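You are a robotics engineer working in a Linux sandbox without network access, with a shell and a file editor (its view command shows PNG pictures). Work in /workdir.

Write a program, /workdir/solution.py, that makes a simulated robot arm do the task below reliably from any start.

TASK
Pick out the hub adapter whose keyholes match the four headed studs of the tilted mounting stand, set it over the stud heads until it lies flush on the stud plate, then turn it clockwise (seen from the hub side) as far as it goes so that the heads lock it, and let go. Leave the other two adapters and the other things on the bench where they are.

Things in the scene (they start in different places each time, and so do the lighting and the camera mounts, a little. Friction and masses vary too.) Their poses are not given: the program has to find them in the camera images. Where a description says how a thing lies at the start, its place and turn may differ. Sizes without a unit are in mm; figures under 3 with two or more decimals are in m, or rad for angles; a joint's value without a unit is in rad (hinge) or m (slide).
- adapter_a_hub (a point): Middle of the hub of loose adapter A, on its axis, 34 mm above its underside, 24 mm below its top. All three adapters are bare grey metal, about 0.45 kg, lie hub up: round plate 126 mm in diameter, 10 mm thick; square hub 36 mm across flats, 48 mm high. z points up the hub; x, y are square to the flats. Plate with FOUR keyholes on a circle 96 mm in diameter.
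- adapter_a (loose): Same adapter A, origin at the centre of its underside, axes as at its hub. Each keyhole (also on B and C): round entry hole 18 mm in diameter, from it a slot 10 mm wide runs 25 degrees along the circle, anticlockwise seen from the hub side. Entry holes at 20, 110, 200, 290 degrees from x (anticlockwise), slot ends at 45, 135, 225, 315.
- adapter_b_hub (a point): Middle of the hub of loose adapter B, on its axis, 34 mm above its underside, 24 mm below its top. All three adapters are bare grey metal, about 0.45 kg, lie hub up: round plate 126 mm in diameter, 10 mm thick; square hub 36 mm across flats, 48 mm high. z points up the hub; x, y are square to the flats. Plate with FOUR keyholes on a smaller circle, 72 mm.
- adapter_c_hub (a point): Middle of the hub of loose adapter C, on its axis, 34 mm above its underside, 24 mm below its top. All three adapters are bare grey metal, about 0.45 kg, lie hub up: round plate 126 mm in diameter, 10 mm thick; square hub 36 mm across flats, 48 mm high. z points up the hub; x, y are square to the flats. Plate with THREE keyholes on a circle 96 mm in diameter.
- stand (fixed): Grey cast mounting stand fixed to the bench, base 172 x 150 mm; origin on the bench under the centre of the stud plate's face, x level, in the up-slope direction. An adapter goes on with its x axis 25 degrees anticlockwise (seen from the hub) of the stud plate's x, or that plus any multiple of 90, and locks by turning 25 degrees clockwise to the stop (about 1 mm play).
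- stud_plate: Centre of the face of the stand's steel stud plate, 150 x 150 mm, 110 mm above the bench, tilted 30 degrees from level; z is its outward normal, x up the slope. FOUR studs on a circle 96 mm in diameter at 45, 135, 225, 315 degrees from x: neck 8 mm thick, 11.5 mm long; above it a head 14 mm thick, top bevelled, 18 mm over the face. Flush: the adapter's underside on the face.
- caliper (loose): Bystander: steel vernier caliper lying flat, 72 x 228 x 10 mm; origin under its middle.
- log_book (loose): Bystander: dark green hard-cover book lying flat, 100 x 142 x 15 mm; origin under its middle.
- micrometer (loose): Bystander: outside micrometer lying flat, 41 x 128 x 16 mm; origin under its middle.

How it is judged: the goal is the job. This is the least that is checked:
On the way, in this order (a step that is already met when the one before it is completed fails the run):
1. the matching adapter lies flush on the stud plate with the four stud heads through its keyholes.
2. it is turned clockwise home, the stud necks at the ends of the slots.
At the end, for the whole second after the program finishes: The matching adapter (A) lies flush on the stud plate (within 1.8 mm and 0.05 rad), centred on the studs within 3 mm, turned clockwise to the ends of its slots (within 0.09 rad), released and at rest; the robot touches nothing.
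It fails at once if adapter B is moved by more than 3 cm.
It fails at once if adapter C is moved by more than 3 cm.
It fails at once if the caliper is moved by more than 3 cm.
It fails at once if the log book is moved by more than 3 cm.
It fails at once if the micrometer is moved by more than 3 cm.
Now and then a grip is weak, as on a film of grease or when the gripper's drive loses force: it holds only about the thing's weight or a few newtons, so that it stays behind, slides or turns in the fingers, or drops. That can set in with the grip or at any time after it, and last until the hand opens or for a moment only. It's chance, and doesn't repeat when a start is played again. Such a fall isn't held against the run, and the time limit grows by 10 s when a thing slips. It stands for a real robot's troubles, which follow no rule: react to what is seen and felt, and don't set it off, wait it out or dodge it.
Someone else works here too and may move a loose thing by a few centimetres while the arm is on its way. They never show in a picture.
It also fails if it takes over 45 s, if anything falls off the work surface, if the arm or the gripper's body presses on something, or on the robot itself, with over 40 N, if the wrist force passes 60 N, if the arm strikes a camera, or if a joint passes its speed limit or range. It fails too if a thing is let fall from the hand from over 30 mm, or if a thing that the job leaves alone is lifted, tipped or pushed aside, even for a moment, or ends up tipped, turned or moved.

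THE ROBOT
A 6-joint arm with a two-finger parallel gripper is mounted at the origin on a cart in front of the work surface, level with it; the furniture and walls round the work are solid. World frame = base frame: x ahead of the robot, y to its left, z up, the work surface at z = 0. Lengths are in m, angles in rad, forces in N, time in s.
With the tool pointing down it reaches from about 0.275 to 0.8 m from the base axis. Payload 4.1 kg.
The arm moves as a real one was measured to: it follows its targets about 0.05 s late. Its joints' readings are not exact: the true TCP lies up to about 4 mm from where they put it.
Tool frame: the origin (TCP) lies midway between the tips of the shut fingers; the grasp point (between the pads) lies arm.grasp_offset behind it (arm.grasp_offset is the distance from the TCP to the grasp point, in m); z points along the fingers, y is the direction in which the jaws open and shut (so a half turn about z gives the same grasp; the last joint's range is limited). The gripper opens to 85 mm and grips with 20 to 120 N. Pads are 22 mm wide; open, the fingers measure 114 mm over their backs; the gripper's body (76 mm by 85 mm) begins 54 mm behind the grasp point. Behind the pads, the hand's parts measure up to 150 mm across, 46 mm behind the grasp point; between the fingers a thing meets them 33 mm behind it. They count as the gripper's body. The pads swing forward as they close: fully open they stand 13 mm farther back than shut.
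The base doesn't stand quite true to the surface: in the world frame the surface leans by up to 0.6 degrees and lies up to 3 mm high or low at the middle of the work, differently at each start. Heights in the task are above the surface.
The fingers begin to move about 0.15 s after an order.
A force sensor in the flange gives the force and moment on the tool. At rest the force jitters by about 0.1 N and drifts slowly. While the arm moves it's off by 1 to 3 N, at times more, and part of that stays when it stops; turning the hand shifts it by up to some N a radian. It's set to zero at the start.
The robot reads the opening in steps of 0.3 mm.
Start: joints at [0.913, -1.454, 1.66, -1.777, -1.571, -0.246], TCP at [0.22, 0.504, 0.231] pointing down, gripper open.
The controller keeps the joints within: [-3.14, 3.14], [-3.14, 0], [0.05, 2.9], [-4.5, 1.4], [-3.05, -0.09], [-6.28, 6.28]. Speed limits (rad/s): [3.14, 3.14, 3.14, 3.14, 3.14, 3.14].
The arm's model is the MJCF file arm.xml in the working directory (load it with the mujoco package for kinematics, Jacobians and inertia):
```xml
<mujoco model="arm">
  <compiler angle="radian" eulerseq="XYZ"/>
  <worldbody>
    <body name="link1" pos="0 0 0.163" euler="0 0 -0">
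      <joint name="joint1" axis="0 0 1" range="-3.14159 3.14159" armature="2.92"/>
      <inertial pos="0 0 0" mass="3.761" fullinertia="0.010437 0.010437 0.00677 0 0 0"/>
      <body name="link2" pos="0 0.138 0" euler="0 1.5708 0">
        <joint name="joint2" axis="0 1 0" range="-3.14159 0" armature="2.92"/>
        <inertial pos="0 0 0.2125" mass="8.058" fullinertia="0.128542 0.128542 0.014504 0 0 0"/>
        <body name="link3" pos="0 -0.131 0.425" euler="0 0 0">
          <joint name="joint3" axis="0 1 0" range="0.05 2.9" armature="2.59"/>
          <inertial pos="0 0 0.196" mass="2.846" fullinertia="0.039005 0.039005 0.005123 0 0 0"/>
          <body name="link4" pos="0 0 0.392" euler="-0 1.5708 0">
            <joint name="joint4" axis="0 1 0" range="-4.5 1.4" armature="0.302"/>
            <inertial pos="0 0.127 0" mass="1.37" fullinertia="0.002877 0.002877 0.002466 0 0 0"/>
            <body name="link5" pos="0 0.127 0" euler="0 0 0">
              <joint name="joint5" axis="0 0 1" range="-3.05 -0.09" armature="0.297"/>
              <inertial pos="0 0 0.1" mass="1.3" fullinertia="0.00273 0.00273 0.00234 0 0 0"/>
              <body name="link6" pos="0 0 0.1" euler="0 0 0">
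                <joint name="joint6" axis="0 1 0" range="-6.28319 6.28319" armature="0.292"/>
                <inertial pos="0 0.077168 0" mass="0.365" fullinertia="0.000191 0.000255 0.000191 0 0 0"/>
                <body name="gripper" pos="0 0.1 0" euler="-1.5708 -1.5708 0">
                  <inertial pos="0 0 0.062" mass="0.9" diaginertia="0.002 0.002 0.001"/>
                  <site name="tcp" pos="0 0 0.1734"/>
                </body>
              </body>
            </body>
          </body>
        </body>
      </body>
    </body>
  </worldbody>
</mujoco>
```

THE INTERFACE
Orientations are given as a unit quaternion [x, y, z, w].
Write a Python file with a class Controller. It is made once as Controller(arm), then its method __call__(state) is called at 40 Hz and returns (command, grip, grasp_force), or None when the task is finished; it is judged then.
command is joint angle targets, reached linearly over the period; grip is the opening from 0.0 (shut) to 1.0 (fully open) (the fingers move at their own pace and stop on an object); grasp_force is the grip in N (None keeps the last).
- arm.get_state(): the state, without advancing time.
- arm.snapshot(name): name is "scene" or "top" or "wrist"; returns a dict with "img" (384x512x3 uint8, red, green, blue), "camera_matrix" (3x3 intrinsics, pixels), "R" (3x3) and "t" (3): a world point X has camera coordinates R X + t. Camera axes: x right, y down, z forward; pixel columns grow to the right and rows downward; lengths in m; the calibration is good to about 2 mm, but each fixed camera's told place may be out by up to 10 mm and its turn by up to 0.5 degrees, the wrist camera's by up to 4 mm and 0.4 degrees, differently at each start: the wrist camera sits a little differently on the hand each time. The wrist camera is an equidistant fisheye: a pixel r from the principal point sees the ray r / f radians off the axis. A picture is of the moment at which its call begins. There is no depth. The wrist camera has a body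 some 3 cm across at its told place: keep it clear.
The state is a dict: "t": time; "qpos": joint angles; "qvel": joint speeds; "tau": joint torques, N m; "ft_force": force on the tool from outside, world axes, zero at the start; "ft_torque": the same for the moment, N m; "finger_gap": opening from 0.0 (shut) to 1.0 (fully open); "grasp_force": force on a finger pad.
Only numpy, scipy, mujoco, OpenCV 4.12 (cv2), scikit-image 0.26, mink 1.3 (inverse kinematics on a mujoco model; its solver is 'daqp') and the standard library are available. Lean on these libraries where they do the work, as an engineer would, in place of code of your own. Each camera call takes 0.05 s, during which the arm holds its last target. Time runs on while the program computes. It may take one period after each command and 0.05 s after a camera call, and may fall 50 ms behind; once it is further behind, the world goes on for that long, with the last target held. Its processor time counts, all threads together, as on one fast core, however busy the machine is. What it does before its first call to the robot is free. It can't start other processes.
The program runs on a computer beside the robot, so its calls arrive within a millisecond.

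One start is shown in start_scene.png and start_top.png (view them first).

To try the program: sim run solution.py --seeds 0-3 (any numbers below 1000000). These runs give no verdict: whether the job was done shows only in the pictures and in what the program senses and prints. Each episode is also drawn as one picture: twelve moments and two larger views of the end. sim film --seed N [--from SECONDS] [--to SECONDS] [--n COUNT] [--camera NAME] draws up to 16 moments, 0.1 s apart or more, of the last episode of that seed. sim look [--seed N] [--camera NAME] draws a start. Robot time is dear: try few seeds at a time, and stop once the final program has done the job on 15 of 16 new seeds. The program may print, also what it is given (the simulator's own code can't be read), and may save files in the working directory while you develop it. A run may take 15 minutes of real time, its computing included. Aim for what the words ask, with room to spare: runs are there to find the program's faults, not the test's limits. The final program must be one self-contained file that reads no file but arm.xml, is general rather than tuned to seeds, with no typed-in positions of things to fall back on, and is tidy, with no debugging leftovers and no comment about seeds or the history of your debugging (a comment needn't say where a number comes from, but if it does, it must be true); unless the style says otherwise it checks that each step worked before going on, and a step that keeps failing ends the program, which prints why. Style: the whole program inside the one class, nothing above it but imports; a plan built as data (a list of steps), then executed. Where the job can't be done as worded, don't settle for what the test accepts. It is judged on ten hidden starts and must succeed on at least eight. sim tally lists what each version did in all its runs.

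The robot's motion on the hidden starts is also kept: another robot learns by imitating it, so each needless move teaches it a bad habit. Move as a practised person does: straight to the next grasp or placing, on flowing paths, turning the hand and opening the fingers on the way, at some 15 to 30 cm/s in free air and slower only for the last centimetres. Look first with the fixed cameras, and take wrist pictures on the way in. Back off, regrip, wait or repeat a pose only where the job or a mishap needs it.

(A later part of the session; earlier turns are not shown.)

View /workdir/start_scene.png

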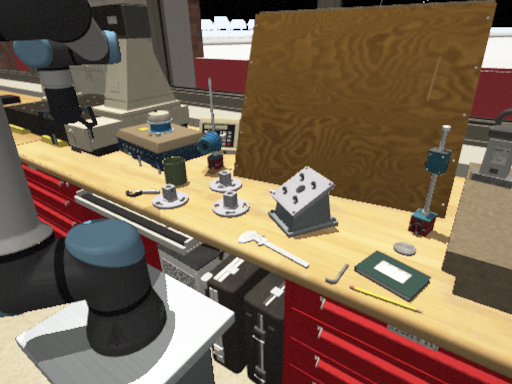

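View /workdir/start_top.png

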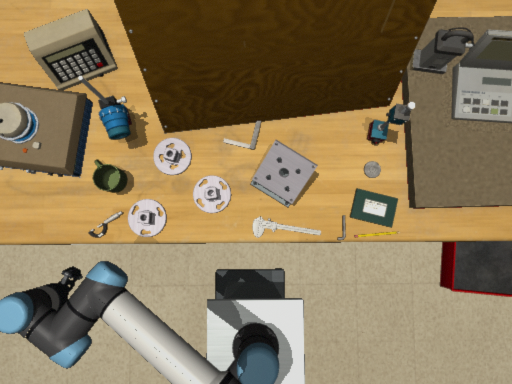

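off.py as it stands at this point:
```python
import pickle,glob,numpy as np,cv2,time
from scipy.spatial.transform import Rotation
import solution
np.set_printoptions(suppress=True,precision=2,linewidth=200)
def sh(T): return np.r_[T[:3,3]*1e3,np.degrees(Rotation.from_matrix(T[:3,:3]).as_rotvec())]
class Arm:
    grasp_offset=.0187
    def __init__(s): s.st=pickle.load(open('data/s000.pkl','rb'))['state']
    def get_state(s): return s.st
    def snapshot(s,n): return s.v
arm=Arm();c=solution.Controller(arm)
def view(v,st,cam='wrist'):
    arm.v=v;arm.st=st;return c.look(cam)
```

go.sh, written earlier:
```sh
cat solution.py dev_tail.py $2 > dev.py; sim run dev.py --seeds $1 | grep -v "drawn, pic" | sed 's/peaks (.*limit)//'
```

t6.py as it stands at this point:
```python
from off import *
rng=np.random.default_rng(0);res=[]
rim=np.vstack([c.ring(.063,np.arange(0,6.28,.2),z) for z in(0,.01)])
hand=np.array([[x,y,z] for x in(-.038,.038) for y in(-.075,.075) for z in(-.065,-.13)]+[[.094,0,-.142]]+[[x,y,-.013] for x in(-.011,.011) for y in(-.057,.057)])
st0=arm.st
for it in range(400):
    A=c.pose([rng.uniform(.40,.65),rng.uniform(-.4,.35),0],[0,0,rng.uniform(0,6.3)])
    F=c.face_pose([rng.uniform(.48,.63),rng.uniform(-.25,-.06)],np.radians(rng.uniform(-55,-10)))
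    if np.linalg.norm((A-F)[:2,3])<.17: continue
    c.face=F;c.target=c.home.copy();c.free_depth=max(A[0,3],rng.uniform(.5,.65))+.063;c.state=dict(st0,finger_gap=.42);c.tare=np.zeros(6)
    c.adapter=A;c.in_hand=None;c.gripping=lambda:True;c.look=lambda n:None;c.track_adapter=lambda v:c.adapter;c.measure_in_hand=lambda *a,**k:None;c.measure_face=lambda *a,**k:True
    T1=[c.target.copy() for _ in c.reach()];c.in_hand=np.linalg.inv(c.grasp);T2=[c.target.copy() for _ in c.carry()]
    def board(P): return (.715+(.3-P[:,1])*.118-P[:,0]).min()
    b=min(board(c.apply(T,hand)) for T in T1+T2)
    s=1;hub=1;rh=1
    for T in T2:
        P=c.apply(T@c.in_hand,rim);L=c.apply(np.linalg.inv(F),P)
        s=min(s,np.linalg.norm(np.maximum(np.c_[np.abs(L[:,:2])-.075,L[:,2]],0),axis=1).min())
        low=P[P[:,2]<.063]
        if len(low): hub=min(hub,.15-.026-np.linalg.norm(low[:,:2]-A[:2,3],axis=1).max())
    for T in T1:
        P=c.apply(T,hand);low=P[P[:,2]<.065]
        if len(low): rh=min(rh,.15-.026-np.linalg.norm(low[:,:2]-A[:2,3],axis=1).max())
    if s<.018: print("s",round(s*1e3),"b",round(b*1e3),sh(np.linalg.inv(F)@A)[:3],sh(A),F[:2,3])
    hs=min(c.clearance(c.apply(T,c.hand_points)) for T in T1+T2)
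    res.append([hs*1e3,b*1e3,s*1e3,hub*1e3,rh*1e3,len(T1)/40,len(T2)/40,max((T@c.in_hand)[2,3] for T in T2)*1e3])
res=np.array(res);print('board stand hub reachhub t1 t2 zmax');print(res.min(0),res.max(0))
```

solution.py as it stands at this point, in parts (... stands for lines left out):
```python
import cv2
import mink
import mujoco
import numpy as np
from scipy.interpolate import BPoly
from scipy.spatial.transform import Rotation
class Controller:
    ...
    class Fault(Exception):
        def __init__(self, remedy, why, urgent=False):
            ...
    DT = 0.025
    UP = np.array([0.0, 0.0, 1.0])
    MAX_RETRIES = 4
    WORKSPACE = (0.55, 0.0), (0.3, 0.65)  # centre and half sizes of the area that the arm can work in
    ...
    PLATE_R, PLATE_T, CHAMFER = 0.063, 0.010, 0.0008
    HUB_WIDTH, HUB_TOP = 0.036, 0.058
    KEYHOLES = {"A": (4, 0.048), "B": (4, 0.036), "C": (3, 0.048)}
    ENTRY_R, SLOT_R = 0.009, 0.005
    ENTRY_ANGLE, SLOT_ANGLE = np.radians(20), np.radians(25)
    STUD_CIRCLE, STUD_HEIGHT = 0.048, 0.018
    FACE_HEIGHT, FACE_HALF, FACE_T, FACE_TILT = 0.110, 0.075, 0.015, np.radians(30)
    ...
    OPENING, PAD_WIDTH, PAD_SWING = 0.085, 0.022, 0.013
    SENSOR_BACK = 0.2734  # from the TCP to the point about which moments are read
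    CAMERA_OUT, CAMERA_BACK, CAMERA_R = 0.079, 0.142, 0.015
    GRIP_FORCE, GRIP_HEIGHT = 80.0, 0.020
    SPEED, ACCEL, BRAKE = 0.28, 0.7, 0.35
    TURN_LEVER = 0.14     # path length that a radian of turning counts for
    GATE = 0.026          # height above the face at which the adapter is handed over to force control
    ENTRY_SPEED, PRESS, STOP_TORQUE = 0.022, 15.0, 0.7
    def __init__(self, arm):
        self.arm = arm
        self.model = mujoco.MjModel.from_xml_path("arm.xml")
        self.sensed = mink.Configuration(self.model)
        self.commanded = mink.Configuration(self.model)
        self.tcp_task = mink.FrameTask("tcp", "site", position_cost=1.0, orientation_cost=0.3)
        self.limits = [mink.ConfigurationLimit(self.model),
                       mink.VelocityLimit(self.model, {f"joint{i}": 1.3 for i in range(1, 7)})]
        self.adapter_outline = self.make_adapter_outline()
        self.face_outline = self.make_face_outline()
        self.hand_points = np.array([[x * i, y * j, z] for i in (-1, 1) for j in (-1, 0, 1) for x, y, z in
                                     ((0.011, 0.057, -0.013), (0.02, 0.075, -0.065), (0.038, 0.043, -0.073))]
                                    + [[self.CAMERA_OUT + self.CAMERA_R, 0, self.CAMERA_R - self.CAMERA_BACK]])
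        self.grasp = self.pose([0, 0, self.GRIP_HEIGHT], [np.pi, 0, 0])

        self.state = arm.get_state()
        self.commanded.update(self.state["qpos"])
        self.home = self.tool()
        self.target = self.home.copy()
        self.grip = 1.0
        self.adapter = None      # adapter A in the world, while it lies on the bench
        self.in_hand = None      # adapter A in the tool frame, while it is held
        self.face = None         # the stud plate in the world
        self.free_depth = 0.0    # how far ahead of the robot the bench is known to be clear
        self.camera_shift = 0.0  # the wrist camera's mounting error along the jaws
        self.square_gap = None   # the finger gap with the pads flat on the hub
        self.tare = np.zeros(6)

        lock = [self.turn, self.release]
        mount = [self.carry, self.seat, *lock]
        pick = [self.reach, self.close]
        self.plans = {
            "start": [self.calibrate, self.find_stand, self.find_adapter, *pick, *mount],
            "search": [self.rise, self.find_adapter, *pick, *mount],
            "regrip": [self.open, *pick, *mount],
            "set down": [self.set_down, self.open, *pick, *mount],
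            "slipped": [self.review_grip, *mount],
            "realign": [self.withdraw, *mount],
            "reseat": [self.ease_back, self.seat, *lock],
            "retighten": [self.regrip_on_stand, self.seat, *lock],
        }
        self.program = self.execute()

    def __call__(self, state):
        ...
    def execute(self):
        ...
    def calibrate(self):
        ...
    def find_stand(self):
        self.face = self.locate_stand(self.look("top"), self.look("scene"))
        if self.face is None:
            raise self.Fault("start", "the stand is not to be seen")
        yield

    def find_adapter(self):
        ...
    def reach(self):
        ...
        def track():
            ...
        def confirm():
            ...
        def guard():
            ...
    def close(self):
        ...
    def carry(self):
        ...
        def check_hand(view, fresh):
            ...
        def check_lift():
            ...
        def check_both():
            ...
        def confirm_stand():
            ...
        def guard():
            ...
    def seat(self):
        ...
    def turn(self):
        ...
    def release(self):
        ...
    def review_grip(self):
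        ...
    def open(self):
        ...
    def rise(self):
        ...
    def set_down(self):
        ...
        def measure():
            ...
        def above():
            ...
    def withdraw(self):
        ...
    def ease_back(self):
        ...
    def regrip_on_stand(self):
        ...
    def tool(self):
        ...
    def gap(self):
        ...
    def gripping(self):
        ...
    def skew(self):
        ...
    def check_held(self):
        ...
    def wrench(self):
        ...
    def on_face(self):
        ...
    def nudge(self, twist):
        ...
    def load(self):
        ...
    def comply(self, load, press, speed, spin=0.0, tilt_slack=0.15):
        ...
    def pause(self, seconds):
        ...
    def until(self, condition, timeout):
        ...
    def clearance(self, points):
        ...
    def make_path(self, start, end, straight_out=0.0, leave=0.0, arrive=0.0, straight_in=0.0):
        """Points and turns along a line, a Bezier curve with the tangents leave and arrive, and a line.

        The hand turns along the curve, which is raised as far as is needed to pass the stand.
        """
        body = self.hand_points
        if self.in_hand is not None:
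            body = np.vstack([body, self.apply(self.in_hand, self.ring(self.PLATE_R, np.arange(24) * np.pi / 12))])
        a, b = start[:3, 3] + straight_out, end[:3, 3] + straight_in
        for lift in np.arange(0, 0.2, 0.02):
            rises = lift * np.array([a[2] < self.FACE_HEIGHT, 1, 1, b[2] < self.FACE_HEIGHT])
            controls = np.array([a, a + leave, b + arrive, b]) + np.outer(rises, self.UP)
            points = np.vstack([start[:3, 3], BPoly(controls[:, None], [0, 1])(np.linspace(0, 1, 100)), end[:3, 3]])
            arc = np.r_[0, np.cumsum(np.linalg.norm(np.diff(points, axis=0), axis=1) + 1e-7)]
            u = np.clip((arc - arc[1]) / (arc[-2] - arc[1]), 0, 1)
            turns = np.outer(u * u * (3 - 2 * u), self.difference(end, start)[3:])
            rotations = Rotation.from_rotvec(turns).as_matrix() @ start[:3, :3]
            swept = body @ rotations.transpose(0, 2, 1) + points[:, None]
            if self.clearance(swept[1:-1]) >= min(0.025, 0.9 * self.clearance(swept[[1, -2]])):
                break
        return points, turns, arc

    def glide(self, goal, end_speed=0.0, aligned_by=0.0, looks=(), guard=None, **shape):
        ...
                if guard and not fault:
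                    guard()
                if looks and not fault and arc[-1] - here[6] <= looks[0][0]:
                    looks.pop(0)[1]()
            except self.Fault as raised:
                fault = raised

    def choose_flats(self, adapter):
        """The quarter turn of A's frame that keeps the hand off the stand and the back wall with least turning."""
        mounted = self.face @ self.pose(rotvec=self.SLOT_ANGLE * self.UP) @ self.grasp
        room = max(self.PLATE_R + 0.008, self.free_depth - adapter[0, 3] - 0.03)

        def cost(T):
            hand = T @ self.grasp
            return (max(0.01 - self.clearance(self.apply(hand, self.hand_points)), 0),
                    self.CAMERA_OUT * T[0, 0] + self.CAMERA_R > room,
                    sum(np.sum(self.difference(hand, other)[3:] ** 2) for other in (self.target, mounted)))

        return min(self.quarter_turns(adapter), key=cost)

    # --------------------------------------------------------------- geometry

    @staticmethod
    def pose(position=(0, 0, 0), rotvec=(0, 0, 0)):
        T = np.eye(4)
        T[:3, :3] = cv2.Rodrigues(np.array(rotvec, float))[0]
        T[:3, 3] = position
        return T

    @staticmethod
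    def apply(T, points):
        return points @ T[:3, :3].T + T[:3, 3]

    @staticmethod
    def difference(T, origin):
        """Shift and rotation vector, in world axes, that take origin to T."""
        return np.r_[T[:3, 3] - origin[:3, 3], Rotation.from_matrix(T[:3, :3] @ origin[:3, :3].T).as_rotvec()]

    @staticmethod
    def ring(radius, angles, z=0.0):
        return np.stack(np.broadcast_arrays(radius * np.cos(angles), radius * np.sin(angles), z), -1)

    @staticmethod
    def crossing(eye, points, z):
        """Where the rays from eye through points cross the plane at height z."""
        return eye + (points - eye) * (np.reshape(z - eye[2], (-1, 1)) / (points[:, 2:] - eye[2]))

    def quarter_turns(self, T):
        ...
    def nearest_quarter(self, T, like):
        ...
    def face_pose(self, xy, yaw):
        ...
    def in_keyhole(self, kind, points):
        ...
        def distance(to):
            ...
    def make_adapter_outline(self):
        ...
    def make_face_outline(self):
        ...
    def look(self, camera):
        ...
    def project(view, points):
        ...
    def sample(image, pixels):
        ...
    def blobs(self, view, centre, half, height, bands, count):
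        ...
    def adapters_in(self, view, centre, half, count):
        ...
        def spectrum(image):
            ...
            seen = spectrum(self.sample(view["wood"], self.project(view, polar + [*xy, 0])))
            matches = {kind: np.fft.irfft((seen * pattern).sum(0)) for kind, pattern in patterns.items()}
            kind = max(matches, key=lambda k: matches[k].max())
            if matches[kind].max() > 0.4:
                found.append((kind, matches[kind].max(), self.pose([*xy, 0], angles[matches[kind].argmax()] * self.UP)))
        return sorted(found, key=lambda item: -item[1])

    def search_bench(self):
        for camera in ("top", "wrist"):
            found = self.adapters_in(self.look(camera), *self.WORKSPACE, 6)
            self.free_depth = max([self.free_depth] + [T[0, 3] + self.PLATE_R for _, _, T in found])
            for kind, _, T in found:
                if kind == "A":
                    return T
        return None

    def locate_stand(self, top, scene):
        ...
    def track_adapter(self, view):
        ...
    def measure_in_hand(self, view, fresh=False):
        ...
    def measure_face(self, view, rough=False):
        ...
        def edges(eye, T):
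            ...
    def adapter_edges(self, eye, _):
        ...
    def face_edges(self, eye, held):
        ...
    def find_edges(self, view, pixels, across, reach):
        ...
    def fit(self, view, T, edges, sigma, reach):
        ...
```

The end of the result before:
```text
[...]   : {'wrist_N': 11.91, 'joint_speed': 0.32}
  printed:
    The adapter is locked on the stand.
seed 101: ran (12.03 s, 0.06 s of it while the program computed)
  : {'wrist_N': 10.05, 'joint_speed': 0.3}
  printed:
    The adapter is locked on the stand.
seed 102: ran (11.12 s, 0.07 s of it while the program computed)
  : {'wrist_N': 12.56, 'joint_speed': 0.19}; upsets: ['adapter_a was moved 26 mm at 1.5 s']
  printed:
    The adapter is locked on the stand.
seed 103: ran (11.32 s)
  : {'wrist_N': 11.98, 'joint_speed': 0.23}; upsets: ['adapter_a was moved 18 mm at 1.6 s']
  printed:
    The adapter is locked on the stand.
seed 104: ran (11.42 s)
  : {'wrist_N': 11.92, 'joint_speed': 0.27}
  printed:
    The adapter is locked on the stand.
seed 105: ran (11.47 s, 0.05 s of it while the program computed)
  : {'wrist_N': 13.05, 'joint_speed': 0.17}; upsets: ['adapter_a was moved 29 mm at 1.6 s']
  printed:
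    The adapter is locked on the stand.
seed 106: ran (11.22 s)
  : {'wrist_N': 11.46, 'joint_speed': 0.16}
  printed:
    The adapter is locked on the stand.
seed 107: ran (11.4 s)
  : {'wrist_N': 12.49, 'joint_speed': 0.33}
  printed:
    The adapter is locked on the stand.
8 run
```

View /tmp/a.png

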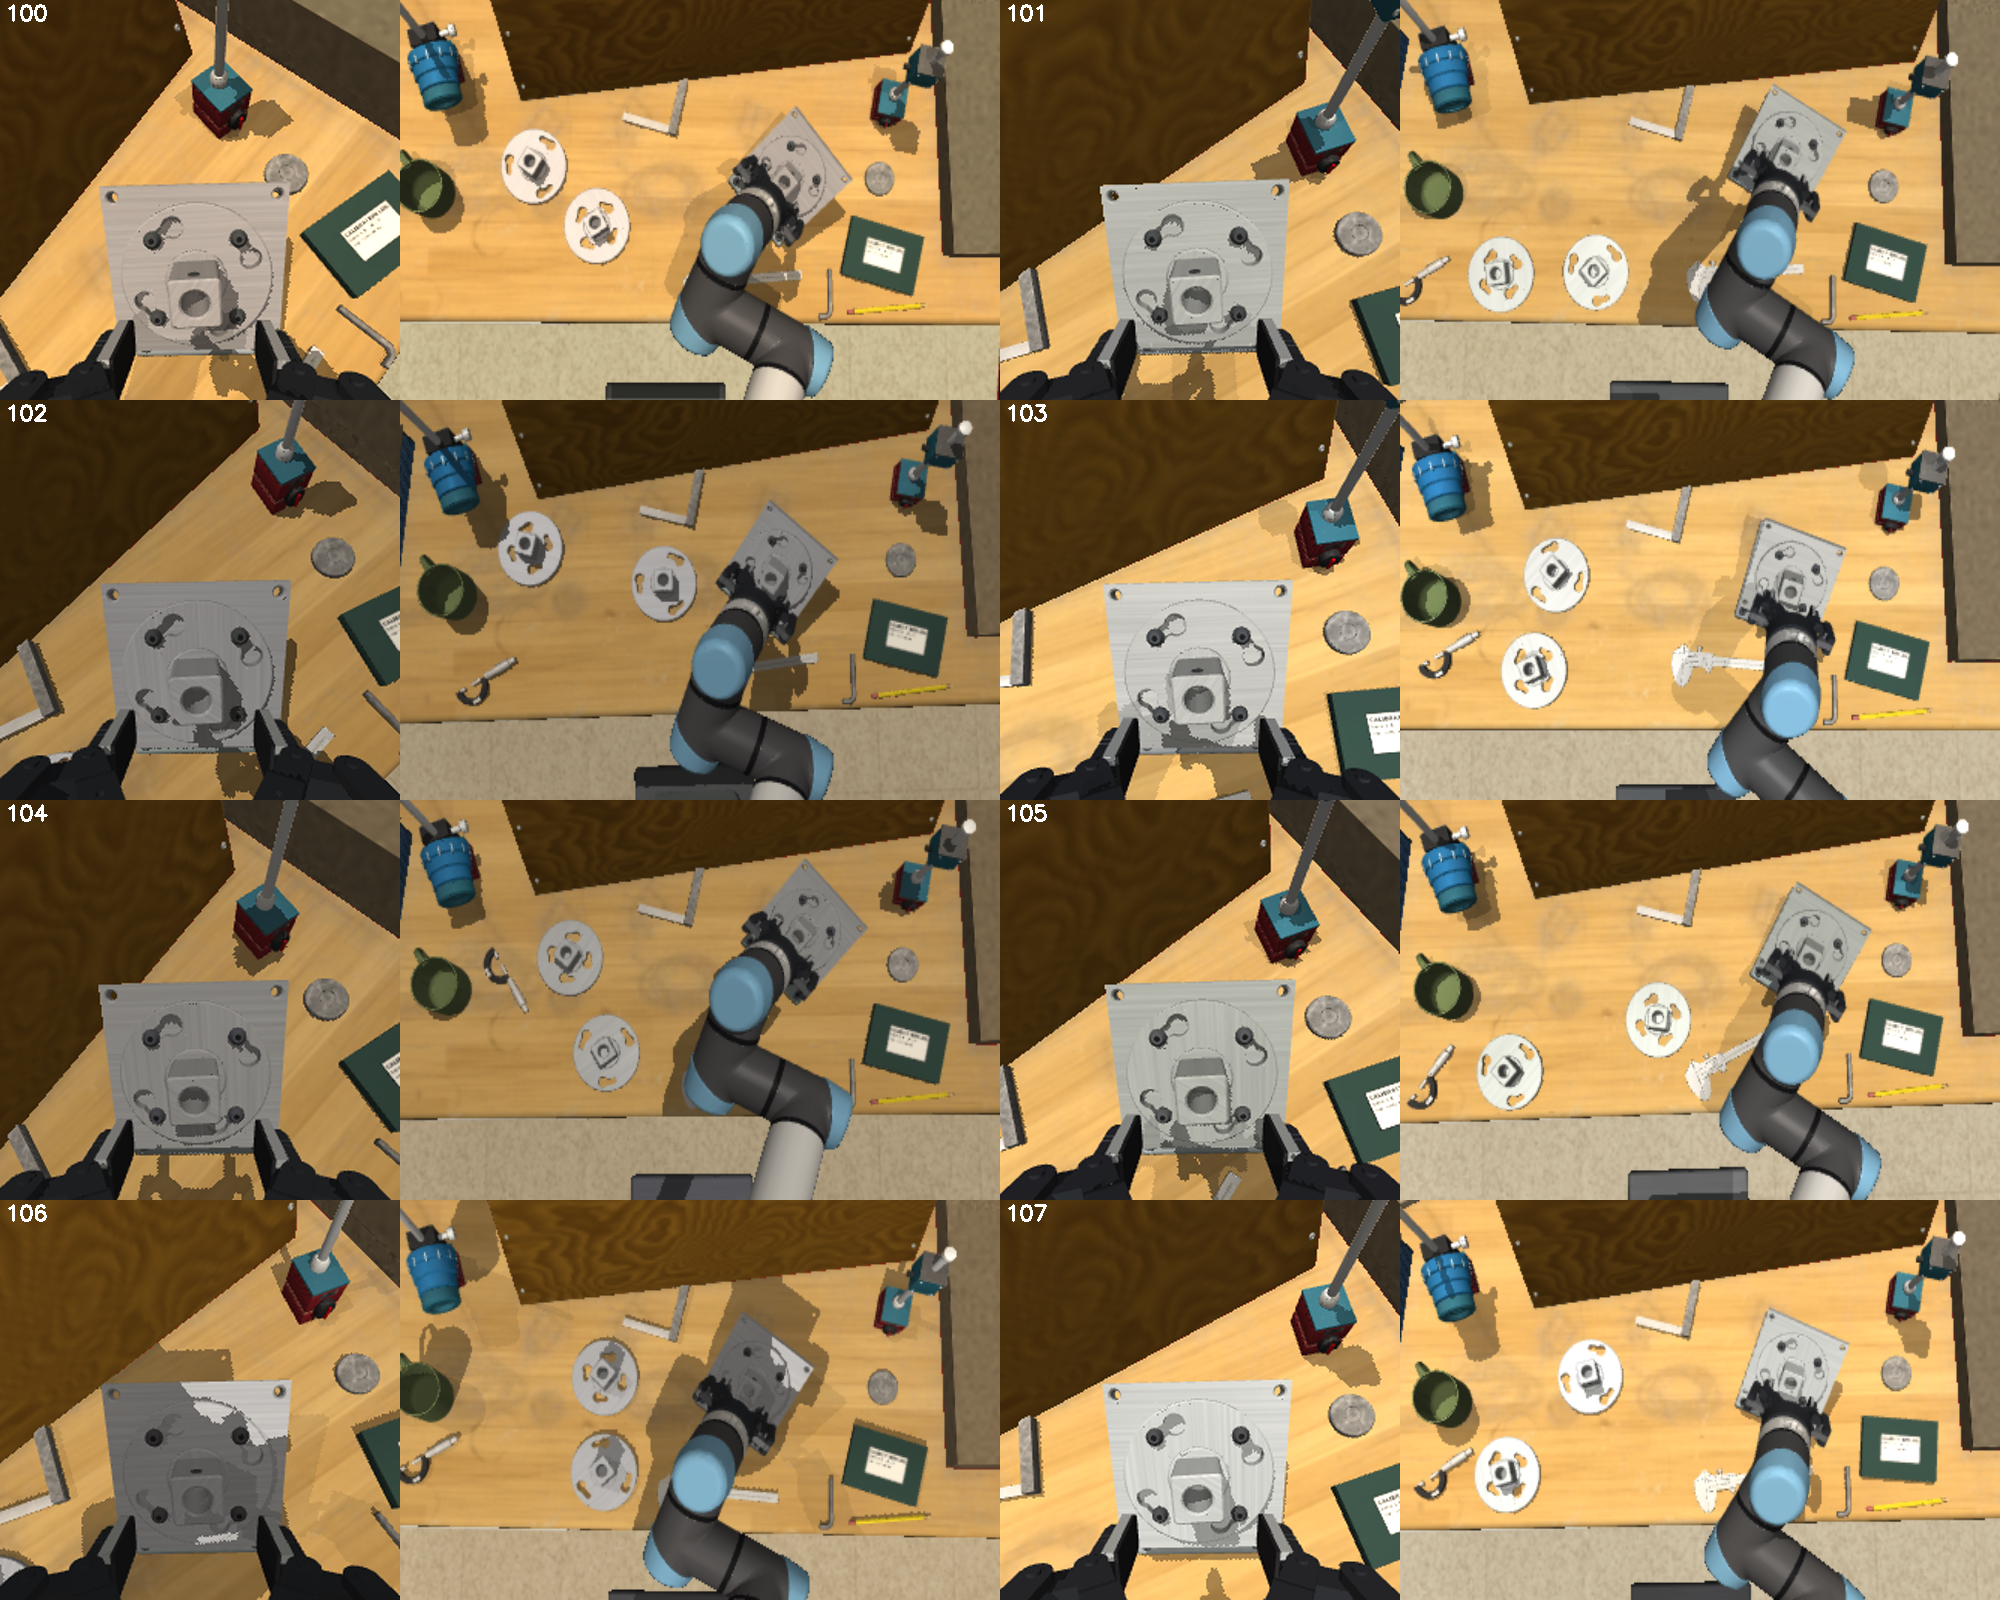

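```bash
cd /workdir; python - <<'E'
from off import *
d=pickle.load(open('data/s000.pkl','rb'))
V=[view(d[n],d['state'],n) for n in('top','scene')]
G=np.stack(np.meshgrid(np.arange(.6,.85,.004),np.arange(.3,.6,.004),np.arange(0,.3,.004),indexing='ij'),-1).reshape(-1,100,3) if 0 else np.stack(np.meshgrid(np.arange(.6,.85,.004),np.arange(.3,.6,.004),np.arange(0,.3,.004),indexing='ij'),-1)
ok=np.ones(G.shape[:3],bool)
for f in sorted(glob.glob('data/s*')):
  d=pickle.load(open(f,'rb'));o=True
  for n in('top','scene'):
    v=view(d[n],d['state'],n);o=o&(c.sample(v['warmth'],c.project(v,G))<-.3)
  P=G[o];P=P[P[:,2]>.07];print(P.min(0)*1e3,P.max(0)*1e3,P.mean(0)*1e3,'nearest to (.62,.37)',np.hypot(P[:,0]-.62,P[:,1]-.37).min().round(3))
im=cv2.imread(glob.glob('pics/*_102.png')[0]);cv2.imwrite('/tmp/a.png',im)
E
sim look --seed 102 --camera top
```

View /tmp/a.png

```text
[632. 376.  72.] [808. 560. 188.] [730.81 438.61 128.78] nearest to (.62,.37) 0.05
[668. 372. 124.] [776. 468. 192.] [727.23 416.06 161.83] nearest to (.62,.37) 0.048
[656. 364.  72.] [788. 536. 184.] [719.25 423.94 127.83] nearest to (.62,.37) 0.036
[656. 384.  72.] [776. 532. 180.] [728.53 429.84 129.76] nearest to (.62,.37) 0.044
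[668. 380. 100.] [768. 472. 192.] [721.81 420.76 154.44] nearest to (.62,.37) 0.053
[600. 368.  72.] [796. 560. 188.] [723.17 430.15 126.16] nearest to (.62,.37) 0.039
[652. 372. 108.] [776. 516. 188.] [712.79 419.77 151.74] nearest to (.62,.37) 0.034
[660. 372. 108.] [772. 476. 184.] [724.15 418.76 150.87] nearest to (.62,.37) 0.041
picture: /workdir/pics/look_1.png
```

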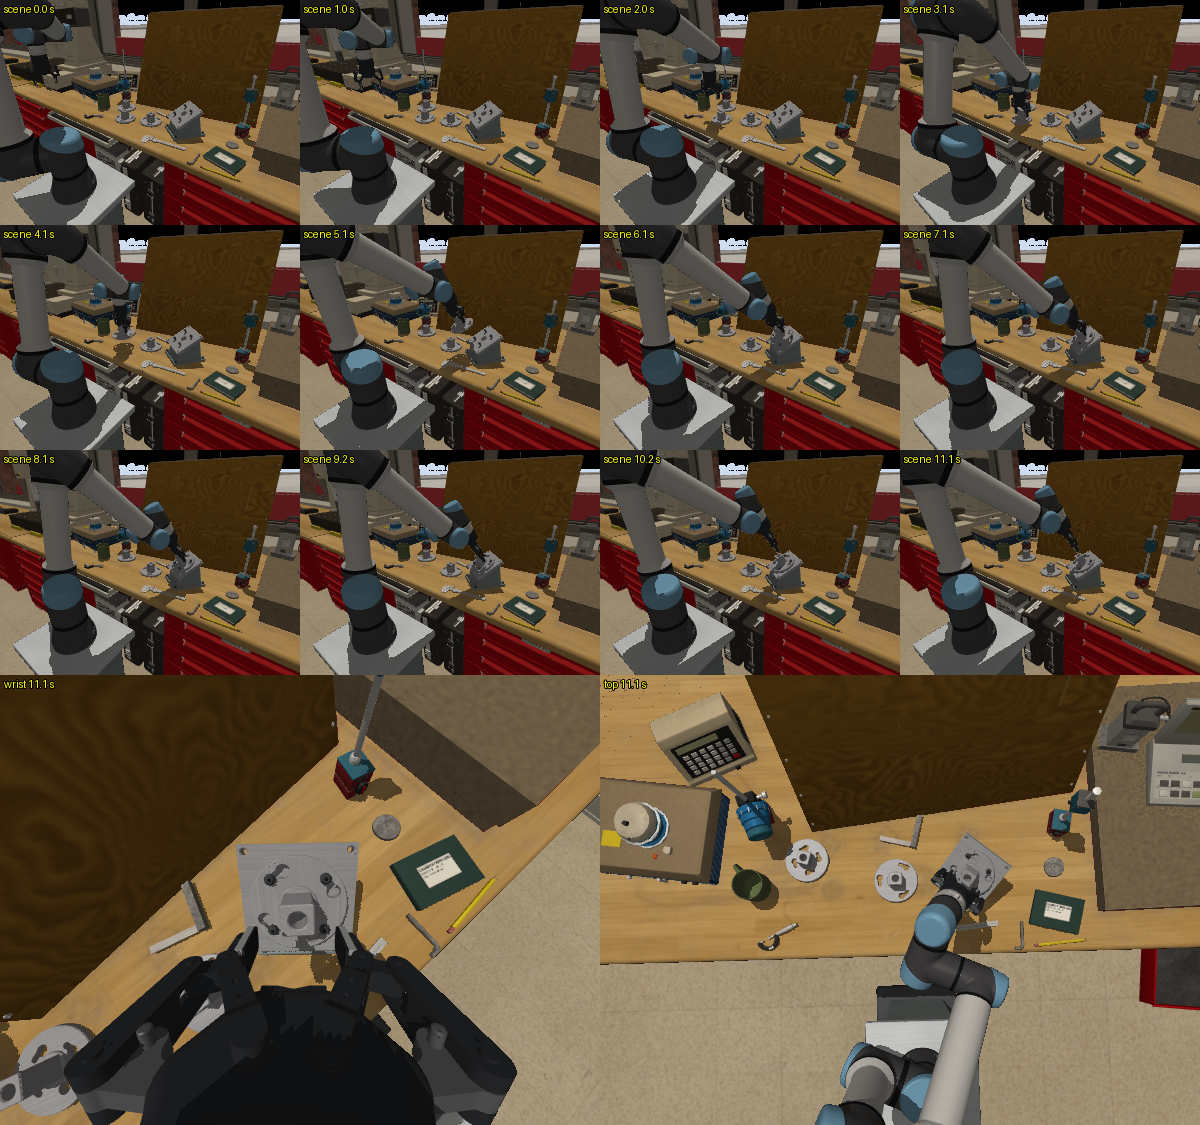

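```bash
cd /workdir; cp solution.py prev.py; python - <<'E'
s=open('solution.py').read()
def rep(a,b):
    global s
    assert s.count(a)==1,a
    s=s.replace(a,b)
def between(a,b,new):
    global s
    i=s.index(a);j=s.index(b,i);s=s[:i]+new+s[j:]
rep('''        self.face = self.locate_stand(self.look("top"), self.look("scene"))
''','''        top = self.look("top")
        self.clutter = self.map_clutter(top)
        self.face = self.locate_stand(top, self.look("scene"))
''')
rep("        self.free_depth = 0.0 ","        self.clutter = None      # the top view, with distances to the equipment round the work\n        self.free_depth = 0.0 ")
between("    def choose_flats","    # --------------------------------------------------------------- geometry",'''    def heading(self, T):
        """The hand's turn about the vertical, counted from the up-slope direction of the stand."""
        return np.angle(complex(*T[:2, 0]) / complex(*self.face[:2, 0]))

    def choose_flats(self, adapter):
        """The quarter turn of A's frame that keeps the hand off the stand, wall and clutter with least turning."""
        room = max(self.PLATE_R + 0.008, self.free_depth - adapter[0, 3] - 0.03)

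        def cost(T):
            points, heading = self.apply(T @ self.grasp, self.hand_points), self.heading(T)
            crowding = max(0.03 - self.clutter_distance(np.vstack([points, points + 0.05 * self.UP])), 0) / 0.007
            return (max(0.01 - self.clearance(points), 0),
                    self.CAMERA_OUT * T[0, 0] + self.CAMERA_R > room,
                    crowding ** 2 + (heading - self.heading(self.target)) ** 2 + (heading - self.SLOT_ANGLE) ** 2)

        return min(self.quarter_turns(adapter), key=cost)

''')
rep('''        for lift in np.arange(0, 0.2, 0.02):
''','''        turn, swing = self.difference(end, start)[3:], self.heading(end) - self.heading(start)
        if abs(turn[2]) > np.pi / 2 and turn[2] * swing < 0:  # the short way round would wind up the last joint
            turn *= 1 - 2 * np.pi / np.linalg.norm(turn)
        for lift in np.arange(0, 0.2, 0.02):
''')
rep("(3 - 2 * u), self.difference(end, start)[3:])","(3 - 2 * u), turn)")
rep('''    def search_bench(self):''','''    @staticmethod
    def map_clutter(top):
        """Adds each pixel's signed distance to the nearest large thing that is neither wood nor bare metal."""
        wood = (top["warmth"] > 0.25) & (top["img"][..., 0] > top["img"][..., 1])
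        plain = (top["saturation"] < 0.2) & (top["low"] > 50)
        clutter = cv2.morphologyEx((~wood & ~plain).astype(np.uint8), cv2.MORPH_OPEN, np.ones((7, 7)))
        outside, inside = (cv2.distanceTransform(mask, cv2.DIST_L2, 3) for mask in (1 - clutter, clutter))
        return dict(top, distance=outside - inside)

    def clutter_distance(self, points):
        pixels = self.sample(self.clutter["distance"], self.project(self.clutter, points))
        return np.min(pixels * (self.clutter["eye"][2] - points[:, 2])) / self.clutter["camera_matrix"][0, 0]

    def search_bench(self):''')
open('solution.py','w').write(s)
E
cat > t8.py <<'E'
from off import *
import mink
ims=[];rng=np.random.default_rng(1);st0=arm.st
# blue head as a box, mug as a cylinder (triangulated), for checking only
def blue(P): return np.linalg.norm(np.maximum(np.abs(P-[.715,.42,.155])-[.055,.045,.04],0),axis=1).min()
def mug(P): return np.linalg.norm(np.maximum(np.c_[np.hypot(P[:,0]-.562,P[:,1]-.48)-.043,P[:,2]-.1],0),axis=1).min()
look=c.look;maps=[]
for f in sorted(glob.glob('data/s*')):
    d=pickle.load(open(f,'rb'));m=c.map_clutter(view(d['top'],d['state'],'top'));maps.append(m)
    im=m['img'].copy();im[m['distance']<0]=(255,0,255);ims.append(im[60:280,20:480])
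cv2.imwrite('/tmp/a.png',np.vstack([np.hstack(ims[i:i+2]) for i in range(0,8,2)])[...,::-1])
res=[]
for it in range(260):
    corner=it<130
    A=c.pose([rng.uniform(.56,.635),rng.uniform(.27,.345),0] if corner else [rng.uniform(.41,.64),rng.uniform(.05,.345),0],[0,0,rng.uniform(0,6.3)])
    c.face=c.face_pose([rng.uniform(.5,.62),rng.uniform(-.25,-.15)],np.radians(rng.uniform(-55,-10)))
    c.clutter=maps[it%8];c.target=c.home.copy();c.free_depth=max(A[0,3],rng.uniform(.5,.64))+.063;c.state=dict(st0,finger_gap=.42);c.tare=np.zeros(6)
    c.adapter=A;c.in_hand=None;c.gripping=lambda:True;c.look=lambda n:None;c.track_adapter=lambda v:c.adapter;c.measure_in_hand=lambda *a,**k:True;c.measure_face=lambda *a,**k:True
    c.commanded.update(st0['qpos']);Q=[];T=[]
    def run(g):
        c.program=g
        while (r:=c(c.state)) is not None: Q.append(r[0]);T.append(c.target.copy())
    run(c.reach());al=np.degrees(np.arctan2(c.adapter[1,0],c.adapter[0,0]));c.in_hand=np.linalg.inv(c.grasp);run(c.carry())
    P=np.vstack([c.apply(t,c.hand_points) for t in T]);Q=np.array(Q)
    res.append([corner,al,blue(P)*1e3,mug(P)*1e3,Q[:,5].min(),Q[:,5].max(),abs(np.diff(Q,axis=0)).max()*40,len(T)/40])
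    if res[-1][2]<6 or res[-1][3]<6: print(A[:2,3],np.array(res[-1]))
r=np.array(res);print(r.min(0),r.max(0));
for k in(1,0): a=r[r[:,0]==k,1];print(k,'share turned toward the robot',np.mean((a>145)|(a<-60)))
E
python t8.py
```

View /tmp/a.png

```text
[0.6  0.34] [ 1.   52.04  3.79 34.52 -0.6  -0.25  0.49  5.25]
[0.62 0.32] [  1.   104.11   4.29  57.92  -1.53  -0.08   0.99   5.42]
[0.61 0.33] [  1.   101.75   0.    51.61  -1.47  -0.25   0.91   5.4 ]
[0.62 0.33] [ 1.   94.07  5.01 57.07 -1.34 -0.25  0.8   5.25]
[0.61 0.34] [  1.   -53.89   0.    51.16  -0.27   1.26   1.11   5.62]
[0.63 0.32] [  1.   -58.85   0.    63.18  -0.31   1.3    1.1    5.75]
[0.61 0.33] [ 1.   97.9   4.57 53.63 -1.41 -0.25  0.86  5.28]
[0.62 0.34] [ 1.   81.67  0.54 53.72 -1.11 -0.05  0.75  5.47]
[0.63 0.32] [  1.   -45.23   0.    58.33  -0.87   1.07   1.24   5.58]
[0.61 0.33] [  1.   -50.66   0.74  56.25  -0.28   1.18   1.07   5.4 ]
[0.63 0.33] [ 1.   93.53  0.   62.48 -1.34 -0.25  0.78  5.42]
[0.61 0.34] [ 0.   74.23  3.4  46.38 -0.98 -0.25  0.54  5.38]
[0.6  0.33] [  0.   -62.36   2.62  57.41  -0.61   1.4    1.32   5.53]
[   0.   -159.67    0.     30.37   -2.54   -0.25    0.49    4.53] [  1.   157.2  264.7  247.07  -0.26   3.1    1.92   6.78]
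1 share turned toward the robot 0.35384615384615387
0 share turned toward the robot 0.046153846153846156
```

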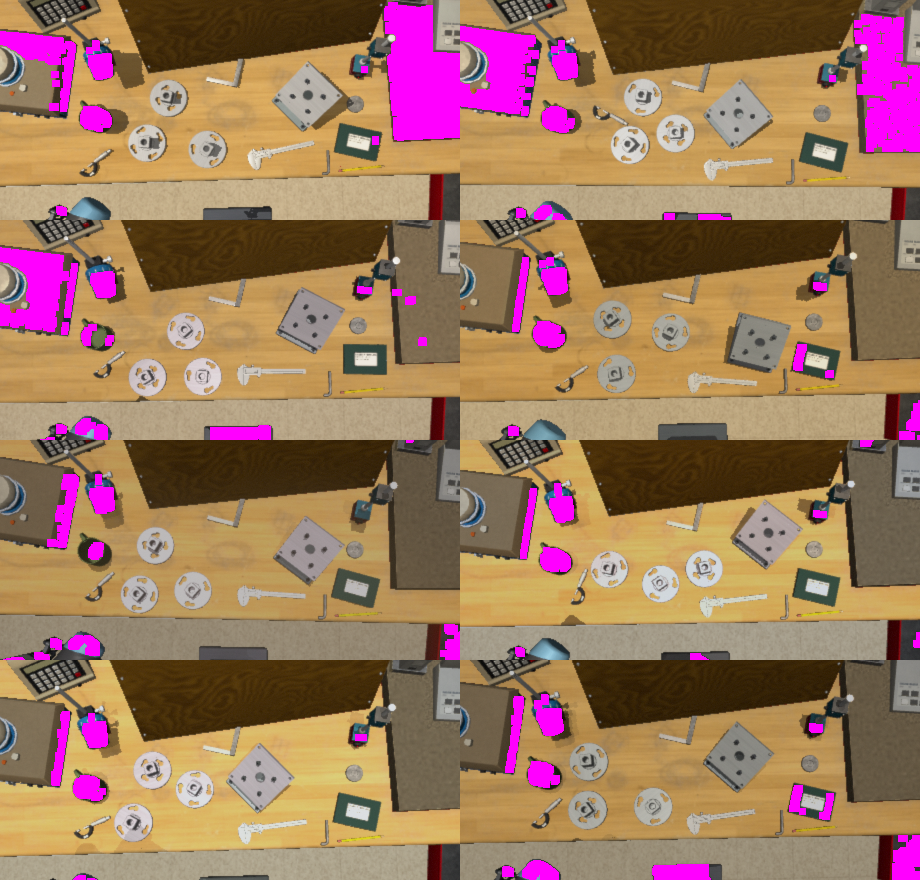

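```bash
cd /workdir; sed -i 's/P-\[.715,.42,.155\])-\[.055,.045,.04\]/P-[.718,.422,.155])-[.052,.038,.035]/' t8.py; python t8.py; sed -i 's|u = np.clip((arc - arc\[1\]) / (arc\[-2\] - arc\[1\]), 0, 1)|u = np.clip((arc - arc[1]) / (0.88 * (arc[-2] - arc[1])), 0, 1)|' solution.py; python t8.py
sed -i 's/c.measure_in_hand=lambda \*a,\*\*k:None/c.measure_in_hand=lambda *a,**k:True;c.clutter_distance=lambda p:1/' t6.py; python t6.py
for s in $(seq 200 239); do f=$(sim look --seed $s --camera top | sed 's/picture: //'); cp $f /tmp/l$s.png; done
python - <<'E'
import cv2,numpy as np
ims=[]
for s in range(200,240):
    im=cv2.imread(f'/tmp/l{s}.png');im=cv2.resize(im,(512,384))[90:240,80:250];im=cv2.resize(im,None,fx=1.4,fy=1.4);cv2.putText(im,str(s),(150,15),0,.5,(255,255,255));ims.append(im)
cv2.imwrite('/tmp/a.png',np.vstack([np.hstack(ims[i:i+8]) for i in range(0,40,8)]))
E
```

View /tmp/a.png

```text
[0.63 0.32] [  1.   -58.85   0.91  63.18  -0.31   1.3    1.1    5.75]
[0.63 0.32] [  1.   -45.23   0.    58.33  -0.87   1.07   1.24   5.58]
[   0.   -159.67    0.     30.37   -2.54   -0.25    0.49    4.53] [  1.   157.2  275.74 247.07  -0.26   3.1    1.92   6.78]
1 share turned toward the robot 0.35384615384615387
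0 share turned toward the robot 0.046153846153846156
[0.63 0.32] [  1.   -58.85   1.41  67.02  -0.31   1.35   1.19   5.8 ]
[0.63 0.32] [  1.   -45.23   0.    61.33  -0.87   1.11   1.27   5.62]
[   0.   -159.67    0.     30.37   -2.54   -0.25    0.52    4.55] [  1.   157.2  276.55 248.54  -0.26   3.14   1.98   6.88]
1 share turned toward the robot 0.35384615384615387
0 share turned toward the robot 0.046153846153846156
s 0 b 166 [  67.28 -107.97 -165.86] [ 542.67 -329.62    0.      0.      0.    141.27] [ 0.49 -0.16]
s 0 b 145 [ 101.73 -122.05 -185.75] [ 567.3  -395.05    0.      0.      0.     66.  ] [ 0.54 -0.18]
s 9 b 43 [-154.49  131.12  -37.82] [614.61  65.68   0.     0.     0.    70.  ] [ 0.58 -0.11]
s 0 b 98 [ 115.43   -6.21 -193.66] [ 614.2  -341.46    0.      0.      0.    138.36] [ 0.5  -0.18]
s 0 b 166 [  56.04 -114.33 -159.37] [ 540.8  -347.21    0.      0.      0.    -56.11] [ 0.54 -0.18]
s 0 b 98 [  86.15 -107.34 -176.76] [ 604.06 -298.33    0.      0.      0.    -47.22] [ 0.56 -0.11]
s 3 b 88 [ 106.1  -127.26 -188.28] [ 626.96 -393.95    0.      0.      0.     -5.81] [ 0.5  -0.21]
s 0 b 153 [  63.56 -128.32 -163.71] [ 564.49 -399.72    0.      0.      0.     15.13] [ 0.56 -0.21]
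s 16 b 136 [-163.13  130.72  -32.83] [527.92  84.     0.     0.     0.     5.23] [ 0.5  -0.09]
board stand hub reachhub t1 t2 zmax
[ 14.83 -19.32   0.    41.7   65.95   1.88   1.6  168.07] [ 41.   271.71  26.    61.    65.95   4.8    3.08 271.07]
```

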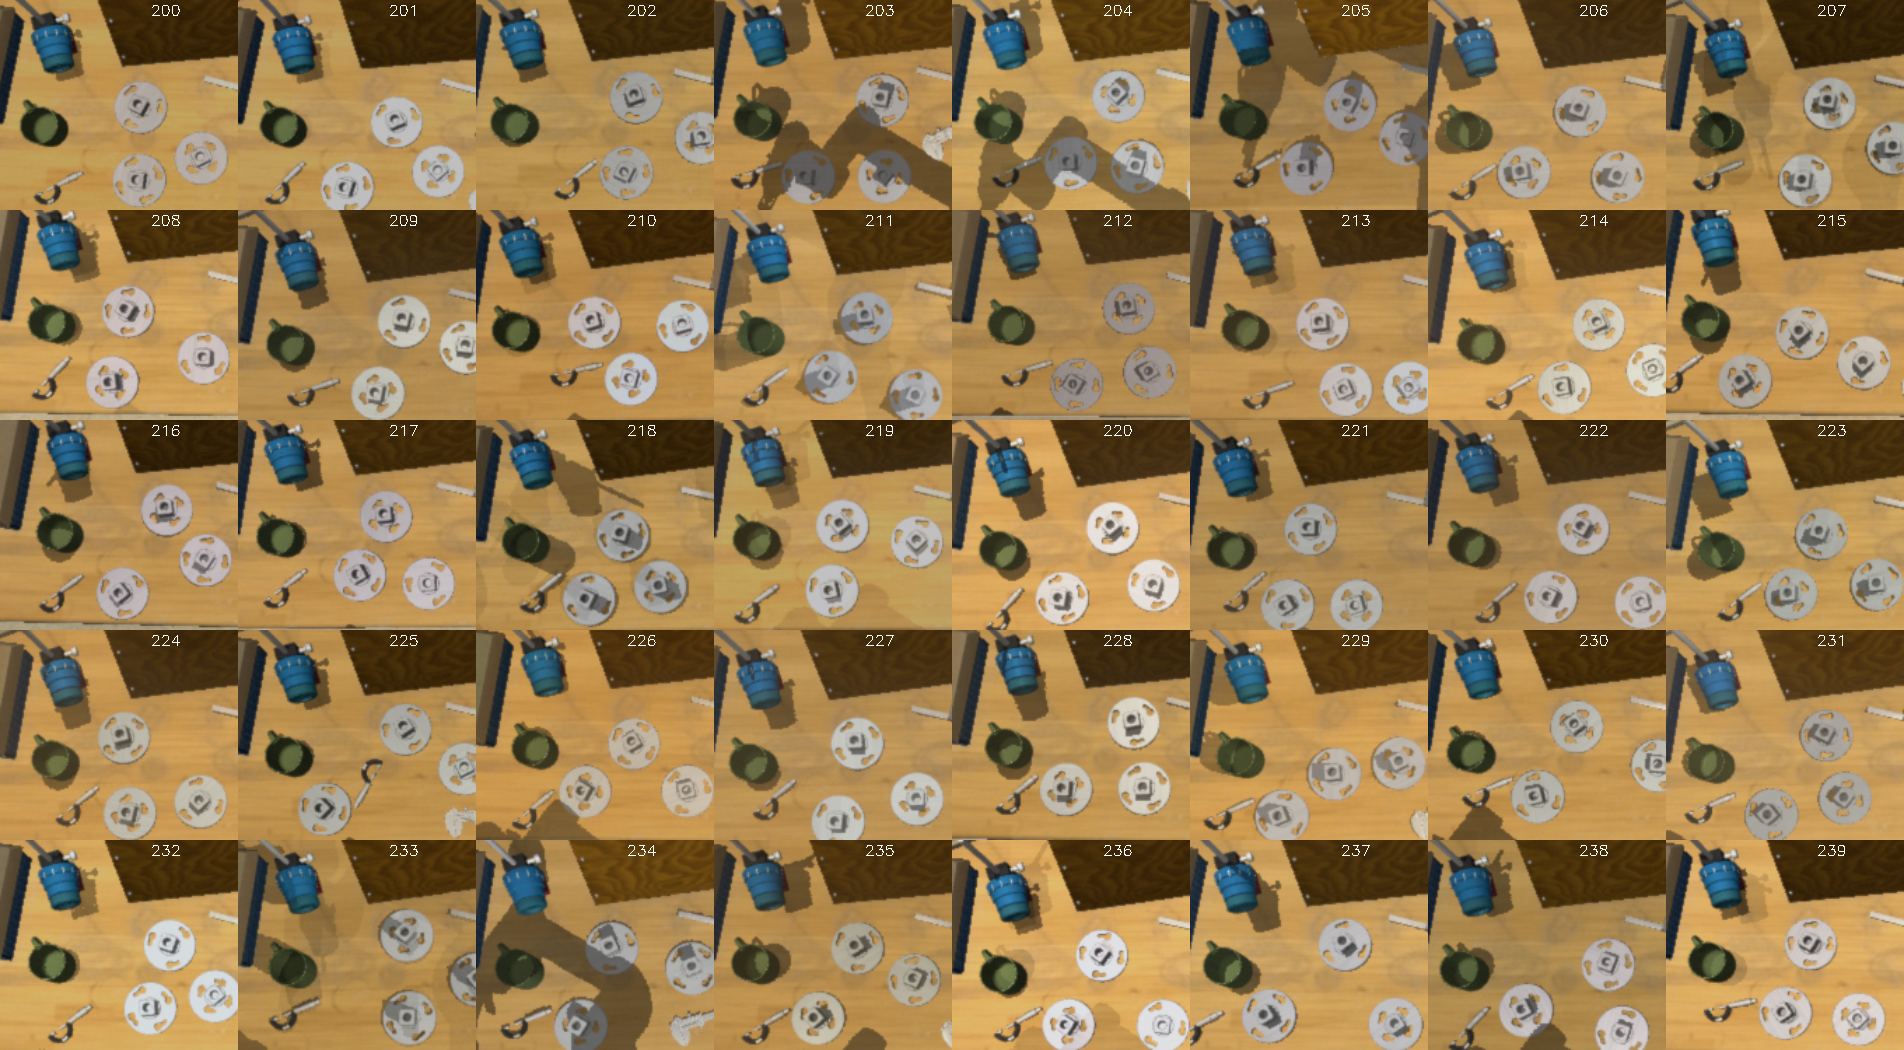

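```bash
cd /workdir; python - <<'E'
import cv2,numpy as np
for s,(x,y) in {226:(633,743),212:(1128,307),203:(808,175),229:(1333,772),205:(1306,166),234:(580,1026),224:(123,738)}.items():
    im=cv2.imread('/tmp/a.png')[...,::-1].astype(float);a=np.arange(0,6.28,.2)
    m=np.median(im[(y+23*np.sin(a)).astype(int),(x+23*np.cos(a)).astype(int)],0);w=np.median(im[(y+33*np.sin(a)).astype(int),(x+33*np.cos(a)).astype(int)],0)
    print(s,m,round(np.ptp(m)/(m.max()+m.min()+20),3),w,round(np.ptp(w)/(w.max()+w.min()+20),3))
E
for s in 203 226 212 234; do bash go.sh $s; done
```

```text
226 [189.  174.5 155.5] 0.092 [198.  146.5  79. ] 0.401
212 [151. 141. 137.] 0.045 [173.5 135.   78.5] 0.349
203 [95. 92. 89.] 0.029 [101.5  78.   43. ] 0.356
229 [186.  172.  152.5] 0.093 [206. 155.  84.] 0.394
205 [149.5 140.  136. ] 0.044 [169. 130.  72.] 0.372
seed 203: ran (12.47 s)
  : {'wrist_N': 13.81, 'joint_speed': 0.31}; upsets: ['adapter_a was moved 23 mm at 1.9 s']
  printed:
    The adapter is locked on the stand.
    601_199 calibrate:0.0 find_stand:0.07 find_adapter:0.2 reach:0.2 close:3.0 carry:3.6 seat:6.45 turn:8.6 release:10.12 shift 0.1 [ 0.13  0.14 19.7 ]
    {'re5': [202, 202], 're6': [234, 234], 'cl7': [173, 174], 'ca8': [155, 154], 'ca9': [75, 76, 55, 56, 17, 57, 30], 'ca10': [79]}
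    seat end [ 0.22  0.08  1.62 -0.48 -0.96 25.01] peak [ 3.55  1.46 18.95  0.48  0.53  0.06]
    turn end [-0.44  0.03  1.83 -0.01 -0.07 -0.96] peak [ 5.12  2.89 14.99  0.32  0.62  0.66]
1 run
seed 226: ran (11.77 s, 0.05 s of it while the program computed)
  : {'wrist_N': 13.0, 'joint_speed': 0.42}; upsets: ['adapter_a was moved 32 mm at 1.6 s']
  printed:
    The adapter is locked on the stand.
    583_235 calibrate:0.0 find_stand:0.07 find_adapter:0.25 reach:0.25 close:3.1 carry:3.7 seat:6.33 turn:7.92 release:9.43 shift -0.6 [ 0.23 -0.07 20.1 ]
    {'re5': [208, 205], 're6': [235, 234], 'cl7': [175, 173], 'ca8': [156, 156], 'ca9': [76, 80, 94, 86, 94, 40, 94], 'ca10': [95]}
    seat end [ 0.   -0.05 -0.62 -0.28 -0.08 25.  ] peak [ 2.53  2.1  17.74  0.69  0.3   0.05]
    turn end [-0.43  0.81 -0.49 -0.05  0.02 -0.83] peak [ 4.71  4.61 15.58  0.77  0.34  0.67]
1 run
seed 212: ran (11.52 s, 0.05 s of it while the program computed)
  : {'wrist_N': 13.1, 'joint_speed': 0.19}
  printed:
    The adapter is locked on the stand.
    415_316 calibrate:0.0 find_stand:0.07 find_adapter:0.25 reach:0.25 close:2.33 carry:2.92 seat:6.15 turn:7.65 release:9.18 shift -2.8 [ 0.7   0.5  18.63]
    {'re5': [195, 189], 're6': [214, 211], 'cl7': [178, 177], 'ca8': [151, 151], 'ca9': [89, 90, 68, 72, 73, 73, 42], 'ca10': [89]}
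    seat end [-0.04 -0.08  0.96 -0.15 -0.04 25.  ] peak [ 2.35  1.65 14.37  0.43  0.26  0.04]
    turn end [-0.37  1.74  1.07  0.1   0.02 -0.83] peak [ 3.95  7.   14.79  0.39  0.5   0.59]
1 run
seed 234: ran (11.82 s, 0.05 s of it while the program computed)
  : {'wrist_N': 11.57, 'joint_speed': 0.47}; upsets: ['adapter_a was moved 15 mm at 2.1 s']
  printed:
    The adapter is locked on the stand.
    550_67 calibrate:0.0 find_stand:0.07 find_adapter:0.25 reach:0.25 close:3.3 carry:3.9 seat:6.53 turn:8.05 release:9.47 shift 1.4 [ 0.91 -0.04 19.48]
    {'re5': [153, 152], 're6': [229, 227], 'cl7': [177, 172], 'ca8': [155, 155], 'ca9': [76, 76, 70, 70, 70, 70, 70], 'ca10': [82]}
    seat end [-0.08  0.14  0.34  0.05 -0.23 25.01] peak [ 3.16  0.83 17.3   0.24  0.55  0.05]
    turn end [-0.3  -0.64  0.4  -0.06  0.02 -0.53] peak [ 2.8   6.72 14.23  0.45  0.47  0.64]
1 run
Traceback (most recent call last):
  File "<stdin>", line 4, in <module>
IndexError: index 1053 is out of bounds for axis 0 with size 1050
```

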